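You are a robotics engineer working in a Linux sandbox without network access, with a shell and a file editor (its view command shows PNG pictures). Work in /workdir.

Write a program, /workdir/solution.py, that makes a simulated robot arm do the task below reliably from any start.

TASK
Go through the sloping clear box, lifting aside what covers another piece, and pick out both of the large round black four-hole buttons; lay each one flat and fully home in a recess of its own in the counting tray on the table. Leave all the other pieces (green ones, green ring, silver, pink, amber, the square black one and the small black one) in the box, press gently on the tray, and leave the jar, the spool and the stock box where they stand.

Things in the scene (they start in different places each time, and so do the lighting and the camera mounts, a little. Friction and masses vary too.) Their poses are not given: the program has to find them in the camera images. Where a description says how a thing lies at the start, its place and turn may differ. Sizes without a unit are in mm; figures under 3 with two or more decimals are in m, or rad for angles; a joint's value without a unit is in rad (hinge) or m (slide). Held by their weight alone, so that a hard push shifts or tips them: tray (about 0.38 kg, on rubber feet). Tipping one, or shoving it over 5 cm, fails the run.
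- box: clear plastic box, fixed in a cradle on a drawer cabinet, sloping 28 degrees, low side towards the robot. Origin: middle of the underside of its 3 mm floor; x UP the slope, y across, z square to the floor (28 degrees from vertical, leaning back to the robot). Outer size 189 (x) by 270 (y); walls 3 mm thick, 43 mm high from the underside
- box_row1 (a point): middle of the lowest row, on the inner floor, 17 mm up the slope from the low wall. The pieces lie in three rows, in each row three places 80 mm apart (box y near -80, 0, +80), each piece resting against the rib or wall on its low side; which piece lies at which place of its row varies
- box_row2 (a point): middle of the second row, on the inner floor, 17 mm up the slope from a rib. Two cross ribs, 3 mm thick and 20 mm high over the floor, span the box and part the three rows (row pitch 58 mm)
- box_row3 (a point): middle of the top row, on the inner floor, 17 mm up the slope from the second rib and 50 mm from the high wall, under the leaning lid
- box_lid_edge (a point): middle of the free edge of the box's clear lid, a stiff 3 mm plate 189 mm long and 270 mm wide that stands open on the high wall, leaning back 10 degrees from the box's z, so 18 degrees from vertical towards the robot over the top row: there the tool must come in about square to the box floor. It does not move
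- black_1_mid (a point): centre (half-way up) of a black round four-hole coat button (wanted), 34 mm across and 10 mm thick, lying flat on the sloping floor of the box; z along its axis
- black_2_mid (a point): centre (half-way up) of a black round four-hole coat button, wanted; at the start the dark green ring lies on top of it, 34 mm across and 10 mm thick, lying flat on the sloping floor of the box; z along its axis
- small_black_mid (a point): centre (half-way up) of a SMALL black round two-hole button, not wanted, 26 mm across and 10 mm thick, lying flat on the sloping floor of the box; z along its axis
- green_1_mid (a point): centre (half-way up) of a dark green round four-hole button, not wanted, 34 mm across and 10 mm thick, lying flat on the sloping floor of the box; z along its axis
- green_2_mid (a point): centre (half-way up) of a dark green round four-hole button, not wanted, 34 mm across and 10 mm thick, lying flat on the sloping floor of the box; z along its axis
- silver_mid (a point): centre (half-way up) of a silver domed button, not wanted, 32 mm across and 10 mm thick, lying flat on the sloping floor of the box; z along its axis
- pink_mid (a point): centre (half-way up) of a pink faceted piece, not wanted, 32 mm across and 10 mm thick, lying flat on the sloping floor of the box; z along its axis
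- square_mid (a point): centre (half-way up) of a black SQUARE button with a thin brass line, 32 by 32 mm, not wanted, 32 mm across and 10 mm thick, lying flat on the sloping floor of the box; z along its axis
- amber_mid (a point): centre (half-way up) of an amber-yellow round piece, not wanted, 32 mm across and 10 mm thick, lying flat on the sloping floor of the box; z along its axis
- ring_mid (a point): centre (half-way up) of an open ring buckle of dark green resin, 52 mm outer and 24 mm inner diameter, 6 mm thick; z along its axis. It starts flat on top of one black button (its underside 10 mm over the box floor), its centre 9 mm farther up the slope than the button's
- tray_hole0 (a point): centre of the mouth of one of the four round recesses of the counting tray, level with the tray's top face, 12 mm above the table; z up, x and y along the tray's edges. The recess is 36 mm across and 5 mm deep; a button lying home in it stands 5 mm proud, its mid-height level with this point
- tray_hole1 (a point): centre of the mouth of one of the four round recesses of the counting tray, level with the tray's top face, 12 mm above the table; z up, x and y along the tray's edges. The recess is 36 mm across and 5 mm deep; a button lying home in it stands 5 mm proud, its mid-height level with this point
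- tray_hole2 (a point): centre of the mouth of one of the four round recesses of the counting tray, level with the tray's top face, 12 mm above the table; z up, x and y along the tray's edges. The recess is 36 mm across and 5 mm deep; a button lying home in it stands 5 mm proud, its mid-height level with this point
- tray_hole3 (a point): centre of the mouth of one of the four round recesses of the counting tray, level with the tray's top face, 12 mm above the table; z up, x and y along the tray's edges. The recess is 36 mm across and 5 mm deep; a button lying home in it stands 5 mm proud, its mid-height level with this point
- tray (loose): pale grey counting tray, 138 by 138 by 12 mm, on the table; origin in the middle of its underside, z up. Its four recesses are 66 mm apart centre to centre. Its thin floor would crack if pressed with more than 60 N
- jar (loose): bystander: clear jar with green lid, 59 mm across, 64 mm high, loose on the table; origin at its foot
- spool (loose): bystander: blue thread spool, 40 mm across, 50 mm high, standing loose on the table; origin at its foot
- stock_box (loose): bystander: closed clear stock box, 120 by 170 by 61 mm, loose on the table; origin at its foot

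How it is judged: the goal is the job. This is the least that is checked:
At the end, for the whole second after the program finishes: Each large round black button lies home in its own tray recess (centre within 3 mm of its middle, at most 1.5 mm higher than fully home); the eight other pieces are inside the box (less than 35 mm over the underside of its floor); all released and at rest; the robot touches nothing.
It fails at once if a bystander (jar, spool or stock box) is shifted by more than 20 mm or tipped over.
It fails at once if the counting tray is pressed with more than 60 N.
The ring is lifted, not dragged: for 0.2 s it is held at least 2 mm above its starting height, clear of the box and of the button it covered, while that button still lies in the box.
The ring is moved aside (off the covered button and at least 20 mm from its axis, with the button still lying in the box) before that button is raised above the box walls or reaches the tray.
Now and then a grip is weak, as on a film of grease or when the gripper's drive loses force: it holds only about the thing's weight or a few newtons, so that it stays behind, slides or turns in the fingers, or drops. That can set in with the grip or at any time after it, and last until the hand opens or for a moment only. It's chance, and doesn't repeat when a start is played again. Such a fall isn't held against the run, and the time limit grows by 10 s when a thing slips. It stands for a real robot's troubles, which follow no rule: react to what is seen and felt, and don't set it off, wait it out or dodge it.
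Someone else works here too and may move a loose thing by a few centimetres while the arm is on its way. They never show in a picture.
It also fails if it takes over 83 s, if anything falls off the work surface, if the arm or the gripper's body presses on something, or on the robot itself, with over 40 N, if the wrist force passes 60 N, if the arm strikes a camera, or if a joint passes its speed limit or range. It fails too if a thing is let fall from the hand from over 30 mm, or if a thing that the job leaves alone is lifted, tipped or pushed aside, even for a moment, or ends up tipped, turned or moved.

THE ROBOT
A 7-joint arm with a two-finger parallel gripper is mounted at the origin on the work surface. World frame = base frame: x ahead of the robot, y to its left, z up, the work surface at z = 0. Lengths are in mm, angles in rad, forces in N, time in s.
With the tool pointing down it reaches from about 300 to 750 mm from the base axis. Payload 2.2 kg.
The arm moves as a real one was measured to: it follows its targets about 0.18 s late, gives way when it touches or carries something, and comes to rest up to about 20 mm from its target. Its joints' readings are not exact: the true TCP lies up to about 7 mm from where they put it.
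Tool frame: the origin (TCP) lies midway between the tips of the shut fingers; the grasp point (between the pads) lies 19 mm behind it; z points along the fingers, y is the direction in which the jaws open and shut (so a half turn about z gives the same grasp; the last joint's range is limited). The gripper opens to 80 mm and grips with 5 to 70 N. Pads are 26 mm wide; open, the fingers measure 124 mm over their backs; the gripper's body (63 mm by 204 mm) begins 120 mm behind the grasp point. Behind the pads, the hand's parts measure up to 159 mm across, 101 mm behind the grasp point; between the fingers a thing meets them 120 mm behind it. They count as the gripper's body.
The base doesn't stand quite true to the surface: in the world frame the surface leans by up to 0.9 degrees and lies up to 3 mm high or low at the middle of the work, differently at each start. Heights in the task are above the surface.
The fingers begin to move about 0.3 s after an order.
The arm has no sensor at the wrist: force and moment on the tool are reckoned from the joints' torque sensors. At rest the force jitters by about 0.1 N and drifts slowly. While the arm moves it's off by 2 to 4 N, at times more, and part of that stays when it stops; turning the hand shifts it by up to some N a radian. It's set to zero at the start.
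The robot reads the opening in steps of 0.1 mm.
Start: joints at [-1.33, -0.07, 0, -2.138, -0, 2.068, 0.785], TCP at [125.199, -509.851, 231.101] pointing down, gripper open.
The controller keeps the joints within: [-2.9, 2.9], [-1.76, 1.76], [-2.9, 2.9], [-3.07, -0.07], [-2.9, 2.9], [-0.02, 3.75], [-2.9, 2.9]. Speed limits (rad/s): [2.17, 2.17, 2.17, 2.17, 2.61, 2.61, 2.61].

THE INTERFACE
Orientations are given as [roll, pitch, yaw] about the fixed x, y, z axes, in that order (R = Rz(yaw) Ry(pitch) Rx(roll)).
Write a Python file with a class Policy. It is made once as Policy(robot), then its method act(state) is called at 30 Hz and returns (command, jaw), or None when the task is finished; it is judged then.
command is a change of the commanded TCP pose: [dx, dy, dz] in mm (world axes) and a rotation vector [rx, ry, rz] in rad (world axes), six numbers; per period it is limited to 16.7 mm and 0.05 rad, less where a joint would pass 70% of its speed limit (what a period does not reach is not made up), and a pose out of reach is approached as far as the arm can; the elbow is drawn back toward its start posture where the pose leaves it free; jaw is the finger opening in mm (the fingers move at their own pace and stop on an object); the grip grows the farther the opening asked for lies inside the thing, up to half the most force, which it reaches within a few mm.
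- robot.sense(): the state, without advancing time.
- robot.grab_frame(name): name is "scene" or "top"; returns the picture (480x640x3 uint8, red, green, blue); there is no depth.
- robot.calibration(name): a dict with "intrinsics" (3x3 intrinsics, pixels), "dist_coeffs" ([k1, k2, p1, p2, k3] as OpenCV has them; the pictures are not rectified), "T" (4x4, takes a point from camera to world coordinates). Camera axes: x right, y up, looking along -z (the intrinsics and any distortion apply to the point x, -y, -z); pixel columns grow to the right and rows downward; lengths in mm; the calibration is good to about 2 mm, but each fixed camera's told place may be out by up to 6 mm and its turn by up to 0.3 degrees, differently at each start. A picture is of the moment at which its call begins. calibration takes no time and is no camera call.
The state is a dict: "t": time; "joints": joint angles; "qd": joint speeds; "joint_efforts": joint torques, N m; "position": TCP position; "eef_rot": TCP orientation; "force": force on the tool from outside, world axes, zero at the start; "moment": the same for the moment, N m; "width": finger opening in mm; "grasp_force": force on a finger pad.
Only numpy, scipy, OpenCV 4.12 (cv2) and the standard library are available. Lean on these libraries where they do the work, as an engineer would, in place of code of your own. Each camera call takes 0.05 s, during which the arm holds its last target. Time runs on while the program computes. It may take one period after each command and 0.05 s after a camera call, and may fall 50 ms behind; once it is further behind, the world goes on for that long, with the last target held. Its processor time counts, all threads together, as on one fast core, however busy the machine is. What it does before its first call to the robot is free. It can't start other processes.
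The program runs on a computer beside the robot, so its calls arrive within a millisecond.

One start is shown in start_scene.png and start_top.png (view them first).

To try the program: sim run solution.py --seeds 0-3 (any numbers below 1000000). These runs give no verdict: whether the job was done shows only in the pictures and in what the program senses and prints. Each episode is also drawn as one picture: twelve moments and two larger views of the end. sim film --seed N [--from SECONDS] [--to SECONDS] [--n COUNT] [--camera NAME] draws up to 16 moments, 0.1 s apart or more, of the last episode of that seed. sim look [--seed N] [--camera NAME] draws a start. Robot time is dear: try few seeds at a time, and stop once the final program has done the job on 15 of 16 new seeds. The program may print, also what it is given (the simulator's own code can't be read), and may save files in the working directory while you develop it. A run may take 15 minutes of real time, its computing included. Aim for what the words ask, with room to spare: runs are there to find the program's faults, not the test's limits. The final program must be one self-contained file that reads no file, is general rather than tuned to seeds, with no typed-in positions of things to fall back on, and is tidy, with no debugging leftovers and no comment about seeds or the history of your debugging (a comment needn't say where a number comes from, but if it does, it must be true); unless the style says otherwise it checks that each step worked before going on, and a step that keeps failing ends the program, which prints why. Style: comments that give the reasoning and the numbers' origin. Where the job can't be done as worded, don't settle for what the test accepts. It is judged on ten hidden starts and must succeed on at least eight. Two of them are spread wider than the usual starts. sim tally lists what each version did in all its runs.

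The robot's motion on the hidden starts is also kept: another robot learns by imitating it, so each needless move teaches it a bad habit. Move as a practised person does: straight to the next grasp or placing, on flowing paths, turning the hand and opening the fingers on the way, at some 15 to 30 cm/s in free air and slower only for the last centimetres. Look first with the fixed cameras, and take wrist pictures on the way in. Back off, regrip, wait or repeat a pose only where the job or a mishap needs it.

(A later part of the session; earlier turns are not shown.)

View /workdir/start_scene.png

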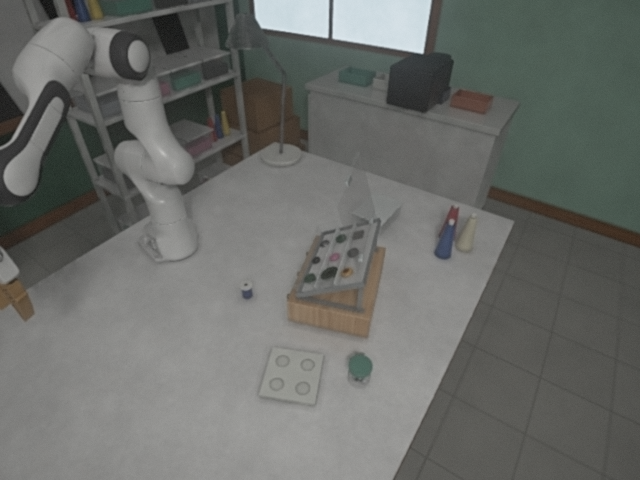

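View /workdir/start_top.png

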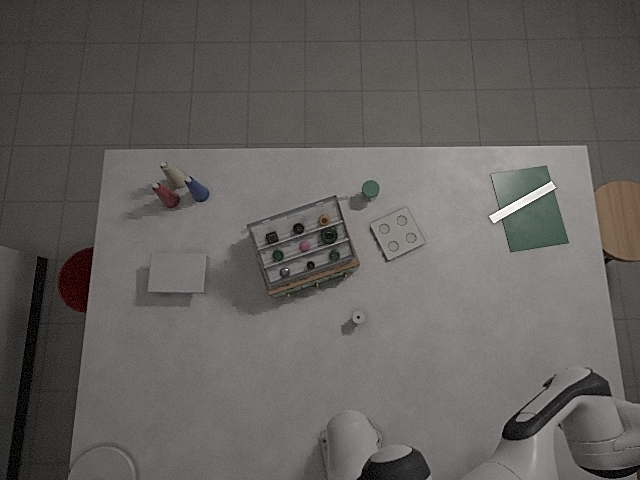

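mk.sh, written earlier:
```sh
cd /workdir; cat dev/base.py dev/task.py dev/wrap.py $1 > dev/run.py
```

```bash
cd /workdir; cat dev/base.py; cat dev/mk.sh dev/wrap.py
```

```bash
cd /workdir; cat dev/task.py; sim tally
```

```text
"""Take the two large black buttons out of the sloping box and seat them in the counting tray.

Order of work: the free button goes to the tray, the ring is lifted into the place that button left
(the only spot where it lies flat and touches no other piece), then the uncovered button follows.

The cameras' and the arm's calibration errors add up to over 10 mm, while a button has 1 mm of play in
its recess. So every target is measured against the fingers or the held button in the same picture,
heights come from light touches, and a button is set on the rim of its recess and slid until it drops in.
Lengths are in mm, angles in rad, forces in N, times in s.
"""
import cv2
import numpy as np
from scipy.optimize import least_squares
from scipy.spatial.transform import Rotation

cv2.setNumThreads(1)

# ---- Geometry from the task description ----
SLOPE = np.radians(28)
FLOOR = 3.0                              # inner floor over the box origin
ROW_STOPS = (-91.5, -33.5, 24.5)         # box x of the wall or rib that each row rests against
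PLACES = (-80.0, 0.0, 80.0)              # box y of the places in a row
BOX_HALF = np.array([94.5, 135.0])
WALL_TOP = 43.0
LID_LENGTH, LID_LEAN = 189.0, np.radians(10)
BUTTON_R, BUTTON_H = 17.0, 10.0
RING_R, RING_H = 26.0, 6.0
TRAY_H, TRAY_HALF = 12.0, 69.0
RECESS_R = 18.0
RECESSES = 33.0 * np.array([[1, 1, 0], [-1, 1, 0], [-1, -1, 0], [1, -1, 0]])
PAD_HALF = 13.0
PAD_GAP = 1.2                            # each tip stands this much wider than the opening reads (measured)
# A finger is a wedge: (distance from the tip, thickness), measured in close-up pictures.
FINGER = np.array([[0, 1], [10, 6], [20, 11], [40, 20], [60, 28], [80, 33.5], [123, 39.5]])
UP = np.array([0.0, 0.0, 1.0])
REACH = 300, 780                         # from the base axis
REACH_MIDDLE, REACH_HALF = np.array([500.0, 0, 0]), (300, 600)      # the part of the table that is searched


class Failure(Exception):
    """The job cannot go on; the message says why."""


class Mishap(Exception):
    """A step went wrong, and can be tried again after a new look."""


def unit(v):
    return v / np.linalg.norm(v, axis=-1, keepdims=True)


class Frame:
    """A rigid frame in the world."""

    def __init__(self, origin, rpy=(0, 0, 0)):
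        self.origin, self.rpy = np.array(origin, float), np.array(rpy, float)
        self.axes = Rotation.from_euler("xyz", rpy).as_matrix()
        self.yaw, self.normal = self.rpy[2], self.axes[:, 2]

    def world(self, local):
        return self.origin + np.asarray(local) @ self.axes.T

    def local(self, world):
        return (np.asarray(world) - self.origin) @ self.axes


def circle(radius, z=0.0, n=32):
    a = np.linspace(0, 2 * np.pi, n, endpoint=False)
    return np.column_stack([radius * np.cos(a), radius * np.sin(a), np.full(n, z)])


def disc(radius, height):
    """Rim points of a round piece about its centre, drawn in a little for its rounded edges."""
    return np.vstack([circle(radius - 0.5, side * (height / 2 - 2)) for side in (-1, 1)])


def finger(side, opening, length=np.inf):
    """Corner points of one finger in the tool frame, up to the given length from its tip."""
    return np.array([[x, side * (opening / 2 + PAD_GAP + y), -d] for d, thick in FINGER if d <= length
                     for x in (-PAD_HALF, PAD_HALF) for y in (0, thick)])


# =============================== Pictures ===============================

class Camera:
    """A fixed camera in OpenCV's convention; shift (pixels) makes it agree with the other camera."""

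    def __init__(self, calibration):
        self.K = np.array(calibration["intrinsics"], float)
        self.dist = np.array(calibration["dist_coeffs"], float)
        T = np.array(calibration["T"], float)
        self.place, self.axes = T[:3, 3], T[:3, :3] * [1, -1, -1]
        self.shift = np.zeros(2)

    def project(self, points):
        local = (np.reshape(points, (-1, 3)) - self.place) @ self.axes
        pixels = cv2.projectPoints(local, np.zeros(3), np.zeros(3), self.K, self.dist)[0]
        return pixels.reshape(np.shape(points)[:-1] + (2,)) + self.shift

    def ray(self, pixel):
        x, y = cv2.undistortPoints(np.array([[pixel - self.shift]], float), self.K, self.dist)[0, 0]
        return unit(self.axes @ [x, y, 1])

    def on_plane(self, pixel, point, normal=UP):
        ray = self.ray(pixel)
        return self.place + ray * ((point - self.place) @ normal) / (ray @ normal)

    def rectify(self, image, frame, half, step):
        """The picture laid on the xy plane of a frame: columns along x, rows along y, origin in the middle."""
        corner = frame.world([-half[0], -half[1], 0]) - self.place
        H = self.axes.T @ np.column_stack([frame.axes[:, :2] * step, corner])
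        size = tuple(int(2 * h / step) + 1 for h in half)
        K = self.K + np.column_stack([np.zeros((3, 2)), [*self.shift, 0]])
        maps = cv2.initUndistortRectifyMap(K, self.dist, np.linalg.inv(H), np.eye(3), size, cv2.CV_32FC1)
        return cv2.remap(image, *maps, cv2.INTER_LINEAR, borderMode=cv2.BORDER_REPLICATE)


def triangulate(cameras, pixels):
    """The point nearest to the cameras' rays."""
    across = [np.eye(3) - np.outer(r, r) for r in (c.ray(p) for c, p in zip(cameras, pixels))]
    return np.linalg.solve(sum(across), sum(a @ c.place for a, c in zip(across, cameras)))


def sample(feature, pixels):
    pixels = np.asarray(pixels, np.float32)
    values = cv2.remap(feature, pixels.reshape(-1, pixels.shape[-2], 2), None, cv2.INTER_LINEAR,
                       borderMode=cv2.BORDER_REPLICATE)
    return values.reshape(pixels.shape[:-1])


def smooth(feature, sigma=0.6):
    return cv2.GaussianBlur(feature.astype(np.float32), (0, 0), sigma)


def darkness(image):
    """Minus the log of the weakest colour: high on every piece, with steps that do not depend on the light."""
    red, green, blue = cv2.split(image)
    return smooth(-np.log(np.minimum(np.minimum(red, green), blue) + np.float32(10)))


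def white(image):
    """The table's colour: it fills most of the lower middle of either picture."""
    return np.median(image[200::8, 160:480:8], axis=(0, 1)).astype(np.float32)


def shade(image):
    """Minus the brightness, in units of the table's. Linear, so that blur does not move its edges."""
    return -smooth(cv2.cvtColor(image, cv2.COLOR_RGB2GRAY)) / white(image).mean()


def warmth(image):
    """Red less blue: high on the orange fingers, brass and amber, zero on greys and shadows. Linear too."""
    red, _, blue = white(image)
    return smooth(image[..., 0] / red - image[..., 2] / blue)


def grooves(image):
    """Thin dark lines, such as the rims of the recesses, as a share of the local brightness."""
    grey = np.log(cv2.cvtColor(image, cv2.COLOR_RGB2GRAY) + np.float32(10))
    return smooth(grey, 1.6) - smooth(grey)


def hull(camera, points):
    return cv2.convexHull(camera.project(points).astype(np.float32))


def depth_in(polygon, pixels):
    """How far each pixel lies inside a polygon; negative outside."""
    return np.array([cv2.pointPolygonTest(polygon, (float(u), float(v)), True) for u, v in pixels])


def in_view(camera, pixels, bodies, margin):
    """Which pixels lie at least margin outside the silhouettes of all these convex bodies."""
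    return np.all([depth_in(hull(camera, body), pixels) < -margin for body in bodies] + [np.ones(len(pixels))], axis=0)


def outline(camera, points):
    """Pixels along the silhouette of a convex body, and their outward normals."""
    corners = hull(camera, points)[:, 0].astype(float)
    corners = np.vstack([corners, corners[:1]])
    along = np.r_[0, np.cumsum(np.linalg.norm(np.diff(corners, axis=0), axis=1))]
    at = np.arange(0, along[-1], 0.7)
    pixels = np.column_stack([np.interp(at, along, corners[:, i]) for i in (0, 1)])
    tangents = unit(np.roll(pixels, -1, 0) - np.roll(pixels, 1, 0))
    return pixels, tangents[:, ::-1] * [1, -1]


def best_shift(score, reach):
    """The shift within reach (pixels) that maximises score(shifts), found coarse to fine, and that score."""
    best = np.zeros(2)
    for span, step in ((reach, 1.0), (1.0, 0.25), (0.2, 0.05)):
        ticks = np.arange(-span, span + step / 2, step)
        shifts = best + np.stack(np.meshgrid(ticks, ticks), -1).reshape(-1, 2)
        scores = score(shifts[:, None])
        best = shifts[np.argmax(scores)]
    return best, scores.max()


def match_edges(feature, pixels, normals, reach, cap):
    """The shift that lays an outline on a step of the feature (high inside), and the match's quality (0..1).

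    Steps saturate near cap, so that a whole faint outline beats a short strong edge."""
    def score(shifts):
        inside, outside = (sample(feature, pixels + side * normals + shifts) for side in (-0.7, 0.7))
        return np.tanh((inside - outside) / cap).mean(-1)
    return best_shift(score, reach)


def sight_disc(camera, dark, centre, axes, size, reach, hidden=()):
    """The pixel of the centre of a dark round piece near the given place, and the match's quality."""
    pixels, normals = outline(camera, centre + disc(*size) @ axes.T)
    shown = in_view(camera, pixels, hidden, 1.0)
    if shown.sum() < 8:
        return camera.project(centre), 0.0
    shift, quality = match_edges(dark, pixels[shown], normals[shown], reach, 1.5)
    return camera.project(centre) + shift, quality


def sight_fingers(camera, feature, cap, tool, opening, reach, hidden=()):
    """The pixel of the TCP, from the outlines of the last 60 mm of both fingers, and the match's quality."""
    pixels, normals = [], []
    for side in (-1, 1):
        p, n = outline(camera, tool.world(finger(side, opening)))
        keep = depth_in(hull(camera, tool.world(finger(side, opening, 60))), p) > -0.1
        keep &= in_view(camera, p, [tool.world(finger(-side, opening)), *hidden], 1.5)
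        pixels.append(p[keep])
        normals.append(n[keep])
    shift, quality = match_edges(feature, np.vstack(pixels), np.vstack(normals), reach, cap)
    return camera.project(tool.origin) + shift, quality


def pinkness(image):
    """High where green falls short of both red and blue, whatever the light's tint."""
    red, green, blue = cv2.split(np.log((smooth(image, 1.2) + 20) / (white(image) + 20)))
    return np.minimum(red - green, 2.5 * (blue - green))


def rough_box(cameras, images, darks):
    """The box to a few mm, and the scene camera's shift that makes it agree with the top camera.

    The pink piece, in the middle row, is the anchor. In the top picture, the box's turn about it and its
    place in the row are those that put nine pieces on dark spots with even floor between them. Its height
    is where along that ray the scene camera sees pink, and the same pattern of spots."""
    top, scene = cameras
    spots = np.array([[x + BUTTON_R, y, FLOOR + 5] for x in ROW_STOPS for y in PLACES])
    gaps = np.array([[x + BUTTON_R, y, FLOOR] for x in ROW_STOPS for y in (-118, -40, 40, 118)])
    turns = [Frame(np.zeros(3), (0, -SLOPE, yaw)) for yaw in np.radians(np.arange(-75, 76, 2))]
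    layouts = [(turn, spot) for turn in turns for spot in spots[3:6]]
    patterns = np.array([turn.world(np.vstack([spots, gaps]) - spot) for turn, spot in layouts])

    def contrast(dark, pixels):
        values = sample(smooth(dark, 1.0), pixels)
        pieces, floor = values[..., :9], values[..., 9:]
        return np.minimum(pieces - np.median(floor, axis=-1, keepdims=True), 0.5).mean(-1) - floor.std(-1)

    heights, tries = np.arange(60.0, 260, 2), []
    _, _, stats, centres = cv2.connectedComponentsWithStats((pinkness(images[0]) > 0.12).astype(np.uint8))
    for pixel, area in zip(centres[1:], stats[1:, cv2.CC_STAT_AREA]):
        if 25 < area < 300:     # a 32 mm piece covers about 100 pixels
            scores = contrast(darks[0], top.project(top.on_plane(pixel, UP * heights.mean()) + patterns))
            tries.append((scores.max(), np.argmax(scores), tuple(pixel)))
    if not tries or max(tries)[0] < 0.15:
        raise Failure("the box and its pieces are not to be seen")
    _, best, pixel = max(tries)

    anchors = np.array([top.on_plane(np.array(pixel), UP * height) for height in heights])
    shifts = np.column_stack([np.arange(-7, 8), np.zeros(15)])[:, None]     # across the ray's upright image
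    scores = (contrast(darks[1], scene.project(anchors[:, None] + patterns[best]) + shifts[:, None])
              + 3 * sample(pinkness(images[1]), scene.project(anchors) + shifts))
    shift, height = np.unravel_index(np.argmax(scores), scores.shape)
    turn, spot = layouts[best]
    return Frame(anchors[height] - turn.world(spot), turn.rpy), shifts[shift, 0]


def survey_box(cameras, images):
    """The box's frame, the centres of the nine topmost pieces in it, and which are the ring and the free button.

    As the start pictures show, the small button lies in the lowest row, the ring in the middle one, and
    the free black button shares the top row with the amber piece and the brass-lined square."""
    darks, warm, top = [darkness(image) for image in images], warmth(images[0]), cameras[0]
    box, cameras[1].shift = rough_box(cameras, images, darks)

    def along_row(feature, row, radius, radii):
        rings = np.vstack([circle(r, FLOOR + BUTTON_H, 16) for r in radii])
        return [sample(feature, top.project(box.world(rings + [ROW_STOPS[row] + radius, y, 0]))).mean() for y in PLACES]

    def fit_in_lowest_row(radius):
        return np.array([sight_disc(top, darks[0], box.world([ROW_STOPS[0] + radius, y, FLOOR + 5]), box.axes,
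                                    (radius, BUTTON_H), 2)[1] for y in PLACES])

    small = np.argmax(fit_in_lowest_row(13) - fit_in_lowest_row(16.5))
    ring = 3 + np.argmax(along_row(darks[0], 1, RING_R, (18, 22)))      # only the ring is dark that far out
    button = 6 + np.argmin(along_row(warm, 2, BUTTON_R, (4, 8, 12)))    # neither amber nor brass
    sizes = np.tile([16.5, BUTTON_H], (9, 1))                           # the others are 32 or 34 mm across
    sizes[small, 0], sizes[button, 0], sizes[ring] = 13, BUTTON_R, (RING_R, RING_H)
    xs = np.repeat(ROW_STOPS, 3) + sizes[:, 0]
    zs = FLOOR + sizes[:, 1] / 2 + BUTTON_H * (np.arange(9) == ring)
    ys = places = np.tile(PLACES, 3)

    # Fit the box, each piece's place along its row and the cameras' shifts to the outlines. The scene
    # camera counts for less, since ribs and shadows blur its outlines. The box leans 0.9 degrees at most.
    for reach in (3, 1):
        centres = box.world(np.column_stack([xs, ys, zs]))
        seen = [np.array([sight_disc(camera, dark, c, box.axes, size, reach)[0] for c, size in zip(centres, sizes)])
                for camera, dark in zip(cameras, darks)]

        def residuals(v):
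            points = Frame(v[:3], v[3:6]).world(np.column_stack([xs, v[6:15], zs]))
            misses = [(camera.project(points) - camera.shift + shift - pixels) / sigma
                      for camera, shift, pixels, sigma in zip(cameras, v[15:].reshape(2, 2), seen, (0.2, 0.6))]
            return np.r_[np.ravel(misses), (v[3:5] + [0, SLOPE]) / 0.006, (v[6:15] - places) / 4, v[15:] / 0.7]

        start = np.r_[box.origin, box.rpy, ys, cameras[0].shift, cameras[1].shift]
        v = least_squares(residuals, start, loss="soft_l1", x_scale="jac", max_nfev=15).x
        box, ys = Frame(v[:3], v[3:6]), v[6:15]
        cameras[0].shift, cameras[1].shift = v[15:].reshape(2, 2)
    return box, np.column_stack([xs, ys, zs]), ring, button


def rough_tray(camera, lines, around, half):
    """The frame of the tray's top face to 2 mm: where four rings, the recesses' rims, best match the picture."""
    step, pad = 2.0, 24
    flat = np.clip(camera.rectify(lines, Frame(around), half, step), -0.04, 0.04)
    kernel = np.exp(-0.5 * ((np.hypot(*np.mgrid[-12:13, -12:13]) * step - RECESS_R + 0.5) / 1.5) ** 2)
    rings = np.pad(cv2.filter2D(flat, -1, kernel / kernel.sum()), pad)
    tries = []
    for yaw in np.radians(np.arange(0, 90, 2.5)):
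        offsets = np.round(Frame(np.zeros(3), (0, 0, yaw)).world(RECESSES)[:, :2] / step).astype(int) + pad
        total = sum(rings[y:y + flat.shape[0], x:x + flat.shape[1]] for x, y in offsets)
        _, value, _, where = cv2.minMaxLoc(total)
        tries.append((value, where, yaw))
    _, where, yaw = max(tries)
    return Frame(around + np.r_[np.array(where) * step - half, 0], (0, 0, yaw))


def fit_tray(camera, lines, tray, hidden=(), reach=2, turn=True):
    """The tray's frame refined in its own plane on the rims that are not hidden, and the match's quality."""
    # The dark line is the rim together with the wall under it, so it lies a little inside and below.
    rims = np.vstack([circle(RECESS_R - 0.3, -1.5) + centre for centre in RECESSES])
    rims = rims[in_view(camera, camera.project(tray.world(rims)), hidden, 3)]
    if len(rims) < 24:
        return tray, 0.0

    def fit(yaw):
        pixels = camera.project(Frame(tray.origin, (0, 0, yaw)).world(rims))
        return best_shift(lambda shifts: np.tanh(sample(lines, pixels + shifts) / 0.08).mean(-1), reach)

    yaw = tray.yaw
    if turn:
        turns = np.radians([-2, 0, 2])
        a, b, _ = np.polyfit(turns, [fit(yaw + t)[1] for t in turns], 2)
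        yaw += np.clip(-b / (2 * min(a, -1e-6)), 2 * turns[0], 2 * turns[-1])
    shift, quality = fit(yaw)
    return Frame(camera.on_plane(camera.project(tray.origin) + shift, tray.origin), (0, 0, yaw)), quality


def dark_spots(camera, dark, frame, half, radius, count=30):
    """Points on the xy plane of a frame where a disc of this radius is darkest against its surround."""
    step = 2.5
    radii = np.hypot(*np.mgrid[-15:16, -15:16]) * step
    inner, outer = radii < radius - 2, abs(radii - radius - 5) < 3
    response = cv2.filter2D(camera.rectify(dark, frame, half, step), -1, inner / inner.sum() - outer / outer.sum())
    rows, columns = np.nonzero((response == cv2.dilate(response, np.ones((9, 9)))) & (response > 0.2))
    order = np.argsort(-response[rows, columns])[:count]
    return [frame.world([columns[i] * step - half[0], rows[i] * step - half[1], 0]) for i in order]


# =============================== Motion ===============================

PERIOD = 1 / 30
FAST, BRISK, SLOW, CREEP = 280.0, 150.0, 50.0, 18.0     # mm/s: free air, near things, last centimetres, to touch
TURN_RATE = 0.9                                         # rad/s
# Franka arm: modified Denavit-Hartenberg rows (a, d, alpha). The TCP's distance matches the reported poses.
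LINKS = ((0, 333, 0), (0, 0, -np.pi / 2), (0, 316, np.pi / 2), (82.5, 0, np.pi / 2),
         (-82.5, 384, -np.pi / 2), (0, 0, np.pi / 2), (88, 0, np.pi / 2))
FLANGE, TCP = 107.0, 312.3
SPEED_LIMITS = np.array([2.17, 2.17, 2.17, 2.17, 2.61, 2.61, 2.61])
# A model that reproduces a logged free motion of the arm to about 0.5 mm. SI units: per joint, then
# linear and angular at the flange.
SPRINGS = [40, 30, 50, 25, 35, 25, 10], 400, 15
DAMPERS = [4.2, 6.3, 5.3, 5.3, 3.2, 2.1, 1.1], 35, 2.1
INERTIAS = [0.6, 0.7, 0.5, 0.2, 0.1, 0.1, 0.1], 3, 0
FRICTION = np.array([0.6, 1.25, 0.65, 1.0, 0.8, 0.6, 0.45])


def joint_axes(joints):
    """The origins and directions of the seven joint axes."""
    T, frames = np.eye(4), []
    for (a, d, alpha), q in zip(LINKS, joints):
        c, s, ca, sa = np.cos(q), np.sin(q), np.cos(alpha), np.sin(alpha)
        T = T @ [[c, -s, 0, a], [s * ca, c * ca, -sa, -d * sa], [s * sa, c * sa, ca, d * ca], [0, 0, 0, 1]]
        frames.append(T)
    return np.array(frames)[:, :3, 3], np.array(frames)[:, :3, 2]


def jacobians(joints):
    """Jacobians of the flange and of the TCP."""
    origins, axes = joint_axes(joints)
    return [np.vstack([np.cross(axes, origins[6] + length * axes[6] - origins).T, axes.T]) for length in (FLANGE, TCP)]


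def tool_rpy(pose):
    """A pose is [x, y, z, yaw, tilt]; a positive tilt points the fingers from straight down towards yaw."""
    return np.pi, -pose[4], pose[3]


def attitude(pose):
    return Rotation.from_euler("xyz", tool_rpy(pose))


class Arm:
    """Plans flowing paths and makes the soft, sticky arm follow them.

    A path is a sum of straight legs whose speeds fade into each other, which rounds the corners.
    The gains were tuned on the arm model above, with its friction and delay varied."""
    BLEND, DELAY = 0.5, 0.115
    P, I, D = np.repeat([0.5, 0.15], 3), np.repeat([4.2, 1.5], 3), np.repeat([0.055, 0.015], 3)

    def __init__(self, state):
        self.state, self.jaw = state, state["width"]
        self.base = np.r_[state["position"], state["eef_rot"][2], 0.0]
        self.goal, self.legs, self.free_at = self.base.copy(), [], 0.0
        self.sent = state["position"].copy(), Rotation.from_euler("xyz", state["eef_rot"])
        self.error, self.integral, self.sliding = np.zeros(6), np.zeros(6), np.zeros(7)
        self.push = None    # force to exert; while it is set, the height is left to the contact

    @property
    def clock(self):
        return self.state["t"]

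    @property
    def position(self):
        return self.state["position"]

    def go(self, pose, speed):
        """Add a leg to the path."""
        step = pose - self.goal
        duration = max(np.linalg.norm(step[:3]) / speed, np.linalg.norm(step[3:]) / TURN_RATE, PERIOD)
        start = max(self.clock, self.free_at)
        self.legs.append((start, duration, step))
        self.goal, self.free_at = np.array(pose, float), start + duration

    def go_by(self, step, speed):
        self.go(self.goal + np.r_[step, 0, 0], speed)

    def shift(self, step):
        """Move the rest of the path, blended into the motion under way; returns how long that takes."""
        duration = max(np.linalg.norm(step) / SLOW, PERIOD)
        self.legs.append((self.clock, duration, np.r_[step, 0, 0]))
        self.goal = self.goal + np.r_[step, 0, 0]
        return duration

    def brake(self):
        """Drop the rest of the path and come smoothly to a stop."""
        self.legs = [(start, min(duration, self.clock - start), step * min(1, (self.clock - start) / duration))
                     for start, duration, step in self.legs if start < self.clock]
        self.goal, self.free_at = self.base + sum(leg[2] for leg in self.legs), self.clock

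    def stay(self):
        """After a slow touch: take the place reached as the end of the path."""
        self.base = self.goal = np.r_[self.position, self.goal[3:]]
        self.legs, self.free_at, self.error[:3] = [], self.clock, 0

    def left(self):
        """Time until the last leg begins to fade."""
        return self.free_at - self.clock

    def planned(self, clock):
        def ramp(t):    # integral of a smooth step that takes BLEND
            u = min(max(t / self.BLEND, 0), 1)
            return self.BLEND * u ** 3 * (1 - u / 2) + max(t - self.BLEND, 0)
        return self.base + sum(step * (ramp(clock - start) - ramp(clock - start - duration)) / duration
                               for start, duration, step in self.legs)

    def command(self):
        """This period's change of the commanded pose."""
        due, before, now, after = (self.planned(self.clock + t) for t in (-self.DELAY, -PERIOD, 0, PERIOD))
        actual = Rotation.from_euler("xyz", self.state["eef_rot"])
        error = np.r_[due[:3] - self.position, (attitude(due) * actual.inv()).as_rotvec()]
        speeds = [np.r_[b[:3] - a[:3], (attitude(b) * attitude(a).inv()).as_rotvec()] / PERIOD
                  for a, b in ((before, now), (now, after))]
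        if self.push is not None:
            now[2], error[2] = self.position[2], 0
        self.integral = np.clip(self.integral + self.I * error * PERIOD, *np.outer([-1, 1], [20] * 3 + [0.06] * 3))
        lead = self.P * error + self.integral + self.D * (error - self.error) / PERIOD
        self.error = error

        # Stretch the arm's springs by the torque the motion needs: damping, inertia, the force asked for,
        # and most of each joint's friction, the way that joint is about to move.
        flange, J = jacobians(self.state["joints"])
        inverse = np.linalg.pinv(J)
        rate, gain = inverse @ np.mean(speeds, 0), inverse @ (speeds[1] - speeds[0]) / PERIOD
        turn = (rate + inverse @ (0.35 * self.I * error)) * PERIOD
        self.sliding += (np.sign(turn) - self.sliding) * (1 - np.exp(-abs(turn) / 0.0015))
        springs, dampers, inertia = (np.diag(joint) + flange.T @ np.diag(np.repeat([linear * 1e-6, angular], 3)) @ flange
                                     for joint, linear, angular in (SPRINGS, DAMPERS, INERTIAS))
        torque = dampers @ rate + inertia @ gain + 0.8 * FRICTION * self.sliding
        if self.push is not None:
            torque += self.push @ J[:3] / 1000
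        lead += J @ np.linalg.solve(springs, torque)

        # Stay inside the controller's limits, so that it never drops part of a command.
        position, rotation = self.sent
        step = np.r_[now[:3] + lead[:3] - position,
                     (Rotation.from_rotvec(lead[3:]) * attitude(now) * rotation.inv()).as_rotvec()]
        step /= max(1, np.linalg.norm(step[:3]) / 16, np.linalg.norm(step[3:]) / 0.048,
                    np.max(abs(inverse @ step) / (0.6 * SPEED_LIMITS * PERIOD)))
        self.sent = position + step[:3], Rotation.from_rotvec(step[3:]) * rotation
        return step
cd /workdir; cat dev/base.py dev/task.py dev/wrap.py $1 > dev/run.py

import pickle as _pk, glob as _gl
_T=[0];_V=1
def log(*a,v=1):
    if v<=_V: print('%.2f'%_T[0],*[x if isinstance(x,(str,bool)) else np.round(np.asarray(x,float),2).tolist() for x in a])
class _Rec:
    def __init__(s,r): s.r=r; s.pics=[]; s.sense=r.sense; s.calibration=r.calibration
    def grab_frame(s,n):
        st=s.r.sense(); im=s.r.grab_frame(n); s.pics.append((n,st,im)); return im
_P=Policy
class Policy(_P):
    def __init__(s,robot):
        s.rec=_Rec(robot); s.L=[]; super().__init__(s.rec)
    def act(s,st):
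        _T[0]=st['t']
        try: c=super().act(st)
        except Exception:
            import traceback; print(traceback.format_exc()); c=None
        a=s.arm; s.L.append(dict(st,err=a.error.copy(),sent=a.sent[0].copy(),cR=a.sent[1].as_rotvec(),I=a.integral.copy(),jaw=a.jaw,push=a.push))
        if c is None:
            for n in('top','scene'): s.rec.grab_frame(n)
            fn=_new(); print(fn)
            _pk.dump(dict(log=s.L,pics=s.rec.pics,cal={n:s.rec.calibration(n) for n in('scene','top')}),open(fn,'wb'))
        return c
def _new():
    for k in range(20,999):
        try: open('/workdir/data/run%03d.pkl'%k,'x').close(); return '/workdir/data/run%03d.pkl'%k
        except FileExistsError: pass
```

```text


# =============================== The job ===============================

HOVER = 62.0            # tips over the box floor when travelling: 22 mm above the walls
PROUD = 4.5             # a held button stands this far out of the tips, so that it can enter its 5 mm recess
UPHILL = 2.0            # the pads come down this far up the slope from a button's centre: 6 mm clear of the rib
SHORT = 3.5             # a button is set down this far short of its recess, so that its drop can be felt
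DIP = np.radians(4)     # its leading edge dips by 1 mm, so that the recess's wall catches and steers it
SIDESTEPS = (0.0, 1.3, -1.3)    # a slide that missed is repeated beside the first
PRESS = 4.5             # force on the tray while sliding
FIRM = 20.0             # force on a pad; a sound grip reaches 35 N
CRASH = 25.0            # wrist force; its drift and the touches stay under 20 N, the limit on the body is 40 N
TRIES = 5
BUTTON, RING = (BUTTON_R, BUTTON_H), (RING_R, RING_H)
BODY = np.array([[x, y, z] for x in (-32, 32) for y in np.linspace(-102, 102, 5) for z in (-139, -205)])


def clearance(box, pose, opening):
    """About how far the hand stays from the box (taken as full), its lid and the cabinet under it."""
    hand = np.vstack([finger(-1, opening), finger(1, opening), BODY, circle(55, -260, 8), circle(55, -330, 8)])
    points = Frame(pose[:3], tool_rpy(pose)).world(hand)
    local = box.local(points)
    level = Frame(box.origin, (0, 0, box.yaw)).local(points)
    # In the pictures the cabinet reaches about 115 mm from the box's origin along it and 145 mm across.
    block = np.column_stack([abs(level[:, :2]) - [115, 145], local[:, 2] - WALL_TOP])
    lid = abs(Frame([BOX_HALF[0], 0, WALL_TOP], (0, LID_LEAN, 0)).local(local) - [0, 0, LID_LENGTH / 2])
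    lid -= [2, BOX_HALF[1], LID_LENGTH / 2]
    return min(np.linalg.norm(np.maximum(gaps, 0), axis=1).min() for gaps in (block, lid))


class Piece:
    """A round piece to be moved, with its centre as the cameras see it."""

    def __init__(self, name, centre, size, raised=0.0):
        self.name, self.centre, self.size = name, centre, size
        self.place = "box"      # or "table", which includes the tray
        self.raised = raised    # its underside over the ground round it: + on a button, - in a recess
        self.lifted = False
        self.misses = 0


class View:
    """One picture, with the hand and the arm as they stood when it was taken."""

    def __init__(self, robot, name, camera, offset):
        state = robot.sense()
        self.name, self.camera, self.image = name, camera, robot.grab_frame(name)
        self.tool, self.opening = Frame(state["position"] + offset, state["eef_rot"]), state["width"]
        self.fingers = [self.tool.world(finger(side, self.opening)) for side in (-1, 1)]
        girth = np.vstack([circle(65, 0, 8), circle(45, 45, 8), circle(45, -45, 8)])
        nodes = np.vstack([joint_axes(state["joints"])[0][[1, 2, 3, 4, 6]], self.tool.world([0, 0, -270])])
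        links = [np.vstack([a + girth, b + girth]) for a, b in zip(nodes, nodes[1:])]
        self.robot = [*self.fingers, self.tool.world(BODY), *links]     # convex bodies that hide things


class Policy:
    """The job is a generator that yields once per control period; act() steps it and servos the arm."""

    def __init__(self, robot):
        self.robot = robot
        self.cameras = {name: Camera(robot.calibration(name)) for name in ("top", "scene")}
        self.arm = Arm(robot.sense())
        self.offsets = {}           # per place: the TCP as the cameras see it, less as the joints put it
        self.floor_felt = False
        self.rest_force = 0.0       # the wrist force's reading just before the last touch
        self.holding = False
        self.held = np.zeros(3)     # the held piece's centre in the tool frame
        self.filled = []            # the recesses in which a button lies home
        self.recovering = False
        self.steps = self.job()

    def act(self, state):
        self.arm.state = state
        try:
            if self.holding and state["width"] < self.arm.jaw + 2:
                self.holding = False
                self.steps.throw(Mishap("it slipped out of the fingers"))
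            elif np.linalg.norm(state["force"]) > CRASH and not self.recovering:
                self.steps.throw(Mishap("the hand ran into something"))
            else:
                next(self.steps)
        except StopIteration:
            return None
        except (Failure, Mishap) as reason:
            print("Stopped:", reason)
            return None
        return self.arm.command(), self.arm.jaw

    def job(self):
        self.survey()
        yield   # the survey took time: start the path from the present
        for piece in (self.free, self.ring, self.covered):
            for tries_left in reversed(range(TRIES)):
                try:
                    yield from self.move_ring(piece) if piece is self.ring else self.move_button(piece)
                    break
                except Mishap as mishap:
                    print(f"The {piece.name}: {mishap}")
                    yield from self.recover(piece)
                    if piece is self.ring and self.ring_is_aside():
                        break
                    if not tries_left:
                        raise Failure(f"the {piece.name} could not be placed in {TRIES} tries")
            print(f"The {piece.name} is placed")
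        yield from self.follow(-Arm.BLEND)

    # ---- Seeing ----

    def offset(self, place):
        return self.offsets.get(place, self.offsets.get("box", np.zeros(3)))

    def axes_at(self, place):
        return self.box.axes if place == "box" else np.eye(3)

    def view(self, name, place):
        return View(self.robot, name, self.cameras[name], self.offset(place))

    def survey(self):
        """Find the box, the pieces and the tray before the arm gets in the way."""
        top, scene = cameras = list(self.cameras.values())
        self.first = {name: self.robot.grab_frame(name) for name in self.cameras}
        self.box, centres, ring, free = survey_box(cameras, list(self.first.values()))
        self.others = [self.box.world(c) for i, c in enumerate(centres) if i not in (ring, free)]
        self.free = Piece("free button", self.box.world(centres[free]), BUTTON)
        self.ring = Piece("ring", self.box.world(centres[ring]), RING, raised=BUTTON_H)
        under_ring = [ROW_STOPS[1] + BUTTON_R, centres[ring, 1], FLOOR + BUTTON_H / 2]
        self.covered = Piece("covered button", self.box.world(under_ring), BUTTON)
        self.vacated = centres[free, 1]

        lines = [grooves(image) for image in self.first.values()]
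        rough = rough_tray(top, lines[0], REACH_MIDDLE + UP * TRAY_H, REACH_HALF)
        (by_top, top_quality), (by_scene, scene_quality) = (
            fit_tray(camera, line, rough, reach=reach) for camera, line, reach in zip(cameras, lines, (2, 6)))
        if top_quality < 0.25 or scene_quality < 0.15:
            raise Failure("the tray is not to be seen")
        pixels = top.project(by_top.origin), scene.project(by_scene.origin)
        # Work on the table goes by the scene camera; the top camera's findings there are brought into line.
        middle = triangulate(cameras, pixels)
        self.tray, self.tray_quality = fit_tray(scene, lines[1], Frame(scene.on_plane(pixels[1], middle), by_scene.rpy))
        self.top_to_scene = self.tray.origin - top.on_plane(pixels[0], middle)
        log('survey', self.box.origin, np.degrees(self.box.rpy), centres[free], centres[ring], 'tray', self.tray.origin, self.top_to_scene, top_quality, scene_quality)

    def track_tray(self, view, hidden=()):
        """Follow the tray in a scene picture, for someone may have moved it. It stays put if it is hidden."""
        lines, camera, old = grooves(view.image), view.camera, self.tray

        def fit(tray, turn):
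            buttons = [tray.world(RECESSES[i] + disc(*BUTTON)) for i in self.filled]
            return fit_tray(camera, lines, tray, [*hidden, *view.robot, *buttons], turn=turn)

        tray, quality = fit(old, False)
        if quality > 0.7 * self.tray_quality and np.linalg.norm(tray.origin - old.origin) < 0.6:
            return
        rough = rough_tray(camera, lines, old.origin, (110, 110))
        # The tray looks the same after a quarter turn: keep the numbering of its recesses.
        turned = (rough.yaw - old.yaw + np.pi / 4) % (np.pi / 2) - np.pi / 4
        tray, quality = max((fit(start, True) for start in (old, Frame(rough.origin, (0, 0, old.yaw + turned)))),
                            key=lambda result: result[1])
        log('tray moved', tray.origin - old.origin, np.degrees(tray.yaw - old.yaw), quality)
        if quality > 0.6 * self.tray_quality:
            self.tray = tray

    def aim(self, piece):
        """On the way in, see the fingers and the piece together, and bend the path by what was wrong."""
        place, axes = piece.place, self.axes_at(piece.place)
        views, shifts = [], []
        for name in ("top", "scene") if place == "box" else ("scene",):    # over the table the arm blocks "top"
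            view = self.view(name, place)
            new_warmth = warmth(view.image) - np.maximum(warmth(self.first[name]), 0)   # the cabinet is warm too
            pixel, quality = sight_fingers(view.camera, new_warmth, 0.2, view.tool, view.opening,
                                           3 if place == "box" and self.floor_felt else 8)
            log(name, pixel - view.camera.project(view.tool.origin), quality, v=2)
            if quality < 0.07:
                raise Mishap("the fingers are not to be seen")
            views.append(view)
            shifts.append(pixel - view.camera.project(view.tool.origin))
            yield
        view, tcp = views[0], views[0].tool.origin
        pixels = [v.camera.project(tcp) + shift for v, shift in zip(views, shifts)]
        if place == "box" and not self.floor_felt:
            seen = triangulate([v.camera for v in views], pixels)
        else:   # a touch gives the height better than the cameras do
            seen = view.camera.on_plane(pixels[0], tcp, axes[:, 2])
        self.offsets[place] = self.offset(place) + seen - tcp

        pixel, quality = sight_disc(view.camera, darkness(view.image), piece.centre, axes, piece.size, 2, view.fingers)
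        moved = view.camera.on_plane(pixel, piece.centre, axes[:, 2]) - piece.centre
        log('aim', self.offsets[place], 'piece', moved @ axes, quality)
        if quality < 0.12 or np.linalg.norm(moved) > 7:
            raise Mishap("it is not where it was")
        if place == "box":
            moved = axes[:, 1] * (moved @ axes[:, 1])     # up the slope, the rib it rests on fixes its place
        piece.centre = piece.centre + moved
        self.arm.shift(tcp - seen + moved)
        if place == "box":
            self.track_tray(views[1])

    def sight_held_button(self):
        """Correct the hand's offset, the button's place in the hand and the tray's place from one picture.

        Sideways the button lies midway between the fingers, whose long edges are sharper than its own;
        along the pads only its own outline tells."""
        view = self.view("scene", "table")
        camera, tool, grey = view.camera, view.tool, shade(view.image)
        pixel, quality = sight_fingers(camera, warmth(view.image), 0.2, tool, view.opening, 5)
        if quality < 0.07:
            raise Mishap("the fingers are not to be seen")
        tool = Frame(camera.on_plane(pixel, tool.origin), tool.rpy)
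        pixel, _ = sight_fingers(camera, grey, 0.5, tool, view.opening, 1, [tool.world(self.held + disc(*BUTTON))])
        tool = Frame(camera.on_plane(pixel, tool.origin), tool.rpy)
        self.offsets["table"] = self.offset("table") + tool.origin - view.tool.origin

        centre, along = tool.world(self.held), np.arange(-7, 7.01, 0.1)
        pixels, normals = outline(camera, tool.world(self.held + disc(*BUTTON)))
        shown = in_view(camera, pixels, [tool.world(finger(side, view.opening)) for side in (-1, 1)], 1.0)
        shifts = (camera.project(centre + np.outer(along, tool.axes[:, 0])) - camera.project(centre))[:, None]
        inside, outside = (sample(grey, (pixels + side * normals)[shown] + shifts).mean(1) for side in (-1, 1))
        self.held = self.held + [along[np.argmax(inside - outside)], 0, 0]
        log('held seen', (tool.origin - view.tool.origin) @ tool.axes, quality, along[np.argmax(inside - outside)], max(inside - outside))
        self.track_tray(view, [tool.world(self.held + disc(*BUTTON))])

    def seen_home(self, recess):
        """Whether the scene camera sees a button in this recess, give or take its play and 2 mm of error."""
        view = self.view("scene", "table")
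        self.track_tray(view, [self.tray.world(RECESSES[recess] + disc(*BUTTON))])
        proud = self.tray.world(RECESSES[recess] + UP * BUTTON_H / 4)     # only its upper half shows
        pixel, quality = sight_disc(view.camera, shade(view.image), proud, np.eye(3), (BUTTON_R, BUTTON_H / 2), 3)
        log('home', view.camera.on_plane(pixel, proud) - proud, quality)
        return quality > 0.08 and np.linalg.norm(view.camera.on_plane(pixel, proud) - proud) < 3.5

    def find(self, piece, grounds, least):
        """Look for a piece that went astray on the given (camera, place) pairs; True if a dark disc of its
        size, other than the known ones, matches with at least the given quality."""
        radius, height = piece.size
        views = {name: self.view(name, "box") for name in self.cameras}
        self.track_tray(views["scene"])
        known = self.others + [self.tray.world(RECESSES[i]) for i in self.filled]
        if piece is not self.ring:
            known.append(self.ring.centre)
        floor = Frame(self.box.world([0, 0, FLOOR + height / 2]), self.box.rpy)
        table = Frame(REACH_MIDDLE + UP * (self.tray.origin[2] - TRAY_H + height / 2))
        found = []
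        for name, place in grounds:
            view, camera, dark = views[name], self.cameras[name], darkness(views[name].image)
            if place == "box":
                plane, spots = floor, dark_spots(camera, dark, floor, BOX_HALF, radius)
            else:   # among the clutter, only what was not there at the start counts
                plane, spots = table, dark_spots(camera, dark - darkness(self.first[name]), table, REACH_HALF, radius)
            spots = [spot for spot in spots if REACH[0] < np.linalg.norm(spot[:2]) < REACH[1]]
            pixels = [camera.project(spot) for spot in spots]
            hidden = view.robot + [np.vstack(view.fingers)] * (place == "table")
            for spot, pixel, shown in zip(spots, pixels, in_view(camera, pixels, hidden, 2 if place == "box" else 5)):
                in_box = all(abs(floor.local(camera.on_plane(pixel, floor.origin, floor.normal))[:2]) < BOX_HALF - 10)
                if not shown or in_box != (place == "box") or min(np.linalg.norm(camera.project(known) - pixel, axis=1)) < 4.5:
< truncated lines 256-362 >
...eighbours = [(centre, BUTTON_R) for centre in self.others]
        if piece is not self.ring:
            neighbours.append((self.ring.centre, RING_R))
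        gaps = []
        for side in (-1, 1):
            limits = [BOX_HALF[1] - 3 - side * y - np.interp(WALL_TOP - FLOOR - piece.raised, *FINGER.T)]
            for centre, radius in neighbours:
                nx, ny, _ = self.box.local(centre)
                if abs(nx - x) < 30 and side * (ny - y) > 0:
                    limits.append(side * (ny - y) - radius - np.interp(BUTTON_H, *FINGER.T))
            if limits[0] < piece.size[0] - 4:
                raise Failure(f"the {piece.name} lies too near a side wall for a finger to pass")
            gaps.append(np.clip((min(limits) - piece.size[0]) / 2, 2, 6.5))
        return gaps

    def yaw_on_table(self, piece, opening):
        """A yaw for taking a piece off the table or the tray that keeps the hand off the box, and the
        tips off the tray's edge and a seated button. Of equally good ones, the least turned is taken."""
        on_tray = all(abs(self.tray.local(piece.centre)[:2]) < TRAY_HALF)

        def room(yaw):
            poses = [self.pose("table", piece.centre + UP * z, yaw) for z in (0, 60, 120)]
            tips = Frame(piece.centre, (0, 0, yaw)).world(np.vstack([finger(side, opening, 10) for side in (-1, 1)]))
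            tips = self.tray.local(tips)[:, :2]
            gaps = [clearance(self.box, pose, opening) / 2 for pose in poses]     # far from the tips: less sure
            gaps += [np.linalg.norm(tips - RECESSES[i, :2], axis=1).min() - BUTTON_R - 3 for i in self.filled]
            gaps += [] if on_tray else [abs(tips).max(1).min() - TRAY_HALF]
            return min(7, *gaps)

        turns = sorted(np.radians(np.arange(-50, 130, 10)), key=abs)
        yaw = max(self.facing_camera(piece.centre) + np.array(turns), key=room)
        if room(yaw) < 0.5:
            raise Failure(f"the {piece.name} lies where the hand does not fit")
        return yaw

    def pick(self, piece):
        """Take a piece by its rim, in the box with the jaws across the slope, and lift it clear."""
        arm, place, (radius, height) = self.arm, piece.place, piece.size
        axes, is_ring = self.axes_at(place), piece is self.ring
        up, camera = axes[:, 2], "top" if place == "box" else "scene"
        to_ground, yaw, lean = -up * (height / 2 + piece.raised), None, np.zeros(5)
        if place == "box":
            right, left = self.finger_gaps(piece)
            arm.jaw = 2 * (radius - PAD_GAP) + right + left
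            to_ground += axes @ [0 if is_ring else UPHILL, (left - right) / 2, 0]
            # The wrist hides the tips from the top camera unless the hand leans some 15 degrees off its ray.
            ray = unit(piece.centre - self.cameras["top"].place)
            lean[4] = np.clip(np.radians(15) + np.arcsin(ray @ axes[:, 0]), 0, 0.15)
        else:
            arm.jaw = 2 * radius + 16
            yaw = self.yaw_on_table(piece, arm.jaw)

        def at(tips):
            return self.pose(place, piece.centre + to_ground + up * tips, yaw)

        self.travel(at(HOVER + 16 if place == "box" else 110) + lean)
        arm.go(at(45) + lean * 0.8, 65 if place == "box" else 110)
        yield from self.follow(0.05)
        yield from self.aim(piece)
        arm.go(at(24), 65)
        if piece.raised > 0:    # tips 2 mm under the ring; they pass outside the button it lies on
            tips = piece.raised - 2
            arm.go(at(tips), SLOW)
            if (yield from self.descend(-up, touch=False)):
                raise Mishap("a finger landed on something")
        else:                   # touch the ground, then rise to the height for the grip
            tips = 0.3 if is_ring or piece.raised else PROUD
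            arm.go(at(4 if place == "box" and self.floor_felt else 8), SLOW)
            arm.go(at(-9), CREEP)
            touched = yield from self.descend(-up, touch=True)
            level = (arm.position - at(0)[:3]) @ up
            log('floor', touched, (arm.position - at(0)[:3]) @ axes)
            if not touched:
                raise Mishap("no ground was felt beside it")
            if level > (4 if place == "box" and self.floor_felt else 8):    # the top of a piece is 6 or 10 mm up
                raise Mishap("a finger landed on something")
            self.learn_height(place, camera, piece.centre, level)
            self.floor_felt |= place == "box"
            arm.go(at(tips), SLOW)
            # The fingers take 0.45 s to close, so the order can be given as soon as the hand rises.
            while arm.left() > -1 and (arm.position - at(tips - 3.5)[:3]) @ up < 0:
                yield

        for last_try in (False, True):
            firm = yield from self.grip(piece)
            self.held = Frame(arm.position, arm.state["eef_rot"]).local(self.pose(place, piece.centre, yaw)[:3]) * [1, 0, 1]
            log('held', self.held, v=2)
            if firm or last_try:
                arm.go(at(70 if place == "table" else 42 if is_ring else HOVER), BRISK)
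                while arm.left() > 0 and (firm or last_try):
                    yield
                    firm = arm.state["grasp_force"] > FIRM / 2
                if firm or last_try:
                    return
            # A grip that is weak this early would not last the way: put the piece back and take it anew.
            print(f"The {piece.name}: the grip is weak")
            arm.brake()
            arm.go(at(tips), SLOW)
            yield from self.follow(-Arm.BLEND)
            yield from self.release(2 * radius + 4)

    def move_ring(self, ring):
        """Lay the ring in the top row where the free button was."""
        arm = self.arm
        yield from self.pick(ring)
        # Just short of the rib, and far enough from a side wall for the fingers to open.
        x, y = ROW_STOPS[2] + RING_R + 3, np.clip(self.vacated, -73, 73)
        tips = max(self.held[2] + RING_H / 2, 0) + 1
        self.travel(self.over_box(x, y, 42 if ring.place == "box" else HOVER))
        arm.go(self.over_box(x, y, 20), 90)
        arm.go(self.over_box(x, y, tips), SLOW)
        yield from self.follow(0.55)
        ring.lifted = True
        if (yield from self.descend(-self.box.normal, touch=False)):
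            if (arm.position - self.over_box(x, y, tips)[:3]) @ self.box.normal > 10:
                raise Mishap("it did not come down to the floor")
        yield from self.release(2 * RING_R + 4)
        ring.place, ring.raised = "box", 0.0
        ring.centre = self.box.world([ROW_STOPS[2] + RING_R, y, FLOOR + RING_H / 2])
        arm.go(self.over_box(x, y, 55), BRISK)
        yield from self.follow(0.1)

    def choose_recess(self):
        """A free recess that leaves the hand room beside the box; the farthest from the scene camera is
        best, for there the hand hides least of the tray."""
        def cost(recess):
            mouth = self.tray.world(RECESSES[recess])
            poses = [self.pose("table", mouth + UP * z, self.facing_camera(mouth)) for z in (0, 40, 80)]
            room = min(clearance(self.box, pose, 46) for pose in poses)
            return 10 * max(30 - room, 0) - np.linalg.norm(mouth - self.cameras["scene"].place)
        return min((i for i in range(len(RECESSES)) if i not in self.filled), key=cost)

    def move_button(self, button):
        """Carry a button to the tray, set it on the near rim of a recess and slide it in."""
        arm = self.arm
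        yield from self.pick(button)
        recess = self.choose_recess()
        mouth = self.tray.world(RECESSES[recess])
        ray, turn = unit(mouth - self.cameras["scene"].place), [self.facing_camera(mouth), DIP]
        hand, forward = Frame(np.zeros(3), tool_rpy([0, 0, 0, *turn])), unit(ray * [1, 1, 0])
        aside = np.cross(UP, forward) * SIDESTEPS[button.misses % len(SIDESTEPS)]

        def at(height, short=SHORT):
            """The pose that holds the button's underside this high over its recess, and short of it. Near the
            tray it keeps to the camera's ray, so that it lands at the right spot even if the height is wrong."""
            centre = self.tray.world(RECESSES[recess]) + UP * BUTTON_H / 2 - forward * short + aside
            centre += ray / ray[2] * min(height, 12) + UP * max(height - 12, 0)
            return np.r_[centre - hand.world(self.held) - self.offset("table"), turn]

        self.travel(at(80))
        arm.go(at(35), 90)
        yield from self.follow()
        planned = at(0)
        self.sight_held_button()
        yield from self.follow(0.25 - arm.shift((at(0) - planned)[:3]))
        arm.go(at(12), 60)
        arm.go(at(5), 35)
        arm.go(at(-12), CREEP * 1.2)
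        yield from self.follow(arm.left() - 0.3)
        if not (yield from self.descend(-UP, touch=True)):
            raise Mishap("the tray was not felt")
        level = arm.position[2] - at(0)[2]
        self.learn_height("table", "scene", mouth, level)
        log('rim', level, (arm.position - at(0)[:3]) @ hand.axes)

        # In a weak grip the button has been pushed up between the fingers, and cannot drop while held.
        dropped = arm.state["grasp_force"] > FIRM and (yield from self.slide(at(0, short=-4), spare=1.0))
        if not dropped:
            self.sight_held_button()
            dropped = yield from self.slide(at(0, short=0), spare=0.4)
        yield from self.release(2 * BUTTON_R + 10)
        log('released', (arm.position - at(0, 0)[:3]) @ forward, (arm.position - at(0, 0)[:3]) @ np.cross(UP, forward), arm.position[2] - at(0)[2])
        home = dropped or (yield from self.felt_home())
        arm.stay()
        arm.push = None
        arm.go_by(UP * 10, SLOW)
        arm.go_by(UP * 70, BRISK)
        yield from self.follow()
        if not (home and self.seen_home(recess)):
            button.misses += 1
            raise Mishap("it does not lie home")
        self.filled.append(recess)

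    def slide(self, pose, spare):
        """Push the button over the tray to within spare of a pose on the rim's level; True once it drops."""
        arm = self.arm
        press, relaxed = 1.0, arm.integral.copy()
        way = unit((pose[:3] - arm.position) * [1, 1, 0])

        def dropped():      # the dipped edge alone sinks it by 1.2 mm at most
            return arm.position[2] < pose[2] - 1.7

        arm.go(pose, 10)
        while not dropped() and (pose[:3] - arm.position) @ way > spare and arm.left() > -1.5:
            force = arm.state["force"][2] - self.rest_force
            press = np.clip(press + 5 * (PRESS - force) * PERIOD, 0, 7)
            arm.push = 0.4 * PRESS * way - press * UP       # the first term is a guess at the friction
            yield
        # Stop shoving, or the tray goes along; a button caught on the wall now slips down it.
        arm.stay()
        arm.integral, arm.push = relaxed, -(press + (0 if dropped() else 3)) * UP
        while not dropped() and arm.left() > -0.6:
            yield
        log('slide', bool(dropped()), (arm.position - pose[:3]) @ way, press)
        return dropped()

    def felt_home(self):
        """Touch the tray, then the button between the open fingers: home, it stands 5 mm proud, tilted on
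        the rim some 9 mm. The touch also helps it in."""
        arm = self.arm
        arm.push = None
        arm.stay()
        arm.go_by(UP * 3, SLOW)
        yield from self.follow(-Arm.BLEND)
        arm.go_by(-UP * 12, CREEP)
        yield from self.descend(-UP, touch=True)
        tray = arm.position[2]
        arm.go_by(UP * 18, SLOW)
        yield from self.follow(-0.1)
        arm.jaw = 6
        while arm.state["width"] > 12 and arm.left() > -2:
            yield
        arm.go_by(-UP * 18, CREEP * 1.2)
        touched = yield from self.descend(-UP, touch=True)
        log('probe', touched, arm.position[2] - tray)
        return touched and arm.position[2] - tray < 7

    def recover(self, piece):
        """Back out of a mishap and find the piece again: from where the hand is, else from out of the way."""
        arm = self.arm
        self.recovering, arm.push = True, None
        arm.brake()
        if self.holding:     # still held: lower it until it rests, rather than let it fall
            down = -self.box.normal if arm.goal[4] > SLOPE / 2 else -UP
            arm.go_by(down * 90, 35)
            yield from self.descend(down, touch=True)
            yield from self.release(2 * piece.size[0] + 6)
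        x, y, z = self.box.local(arm.goal[:3] + self.offset("box"))
        found = False
        if all(np.abs([x, y]) < BOX_HALF + 10) and z > -10:
            arm.go(self.over_box(x, y, max(z, HOVER + 30)), BRISK)
            yield from self.follow(-Arm.BLEND)
            found = self.find(piece, [("top", "box")], 0.24)
        else:
            arm.go_by(UP * max(120 - arm.goal[2], 0), BRISK)
        if not found:
            self.travel(np.r_[340 * unit(self.box.origin[:2]), 250, self.box.yaw, 0])
            yield from self.follow(-Arm.BLEND)
            if not self.find(piece, [("top", "box"), ("top", "table"), ("scene", "table")], 0.15):
                raise Failure(f"the {piece.name} is nowhere to be seen")
        self.recovering = False
version 1, dev/grab.py: 1 runs, on seeds 0; peak wrist force 0 N, highest fall 0 mm, largest shift of a thing to be left alone 0 mm
version 2, dev/grab.py: 7 runs, on seeds 1-7; peak wrist force 0 N, highest fall 0 mm, largest shift of a thing to be left alone 0 mm
version 3, dev/exp1.py: 1 runs, on seeds 0; peak wrist force 2 N, highest fall 0 mm, largest shift of a thing to be left alone 0 mm
version 4, dev/run.py: 1 runs, on seeds 0; peak wrist force 29 N, highest fall 2 mm, largest shift of a thing to be left alone 0 mm
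version 5, dev/run.py: 2 runs, on seeds 0-1; peak wrist force 17 N, highest fall 2 mm, largest shift of a thing to be left alone 0 mm
version 6, dev/run.py: 4 runs, on seeds 1-4; peak wrist force 11 N, highest fall 1 mm, largest shift of a thing to be left alone 0 mm
version 7, dev/run.py: 4 runs, on seeds 1-4; peak wrist force 11 N, highest fall 1 mm, largest shift of a thing to be left alone 0 mm
version 8, dev/run.py: 4 runs, on seeds 5-8; peak wrist force 10 N, highest fall 2 mm, largest shift of a thing to be left alone 0 mm
version 9, dev/run.py: 6 runs, on seeds 7-12; peak wrist force 11 N, highest fall 2 mm, largest shift of a thing to be left alone 0 mm
version 10, dev/run.py: 3 runs, on seeds 13-15; peak wrist force 9 N, highest fall 2 mm, largest shift of a thing to be left alone 0 mm
version 11, dev/run.py: 6 runs, on seeds 16-21; peak wrist force 10 N, highest fall 130 mm, largest shift of a thing to be left alone 0 mm
version 12, dev/run.py: 8 runs, on seeds 19-26; peak wrist force 12 N, highest fall 129 mm, largest shift of a thing to be left alone 0 mm
The program as it stands hasn't run.
```

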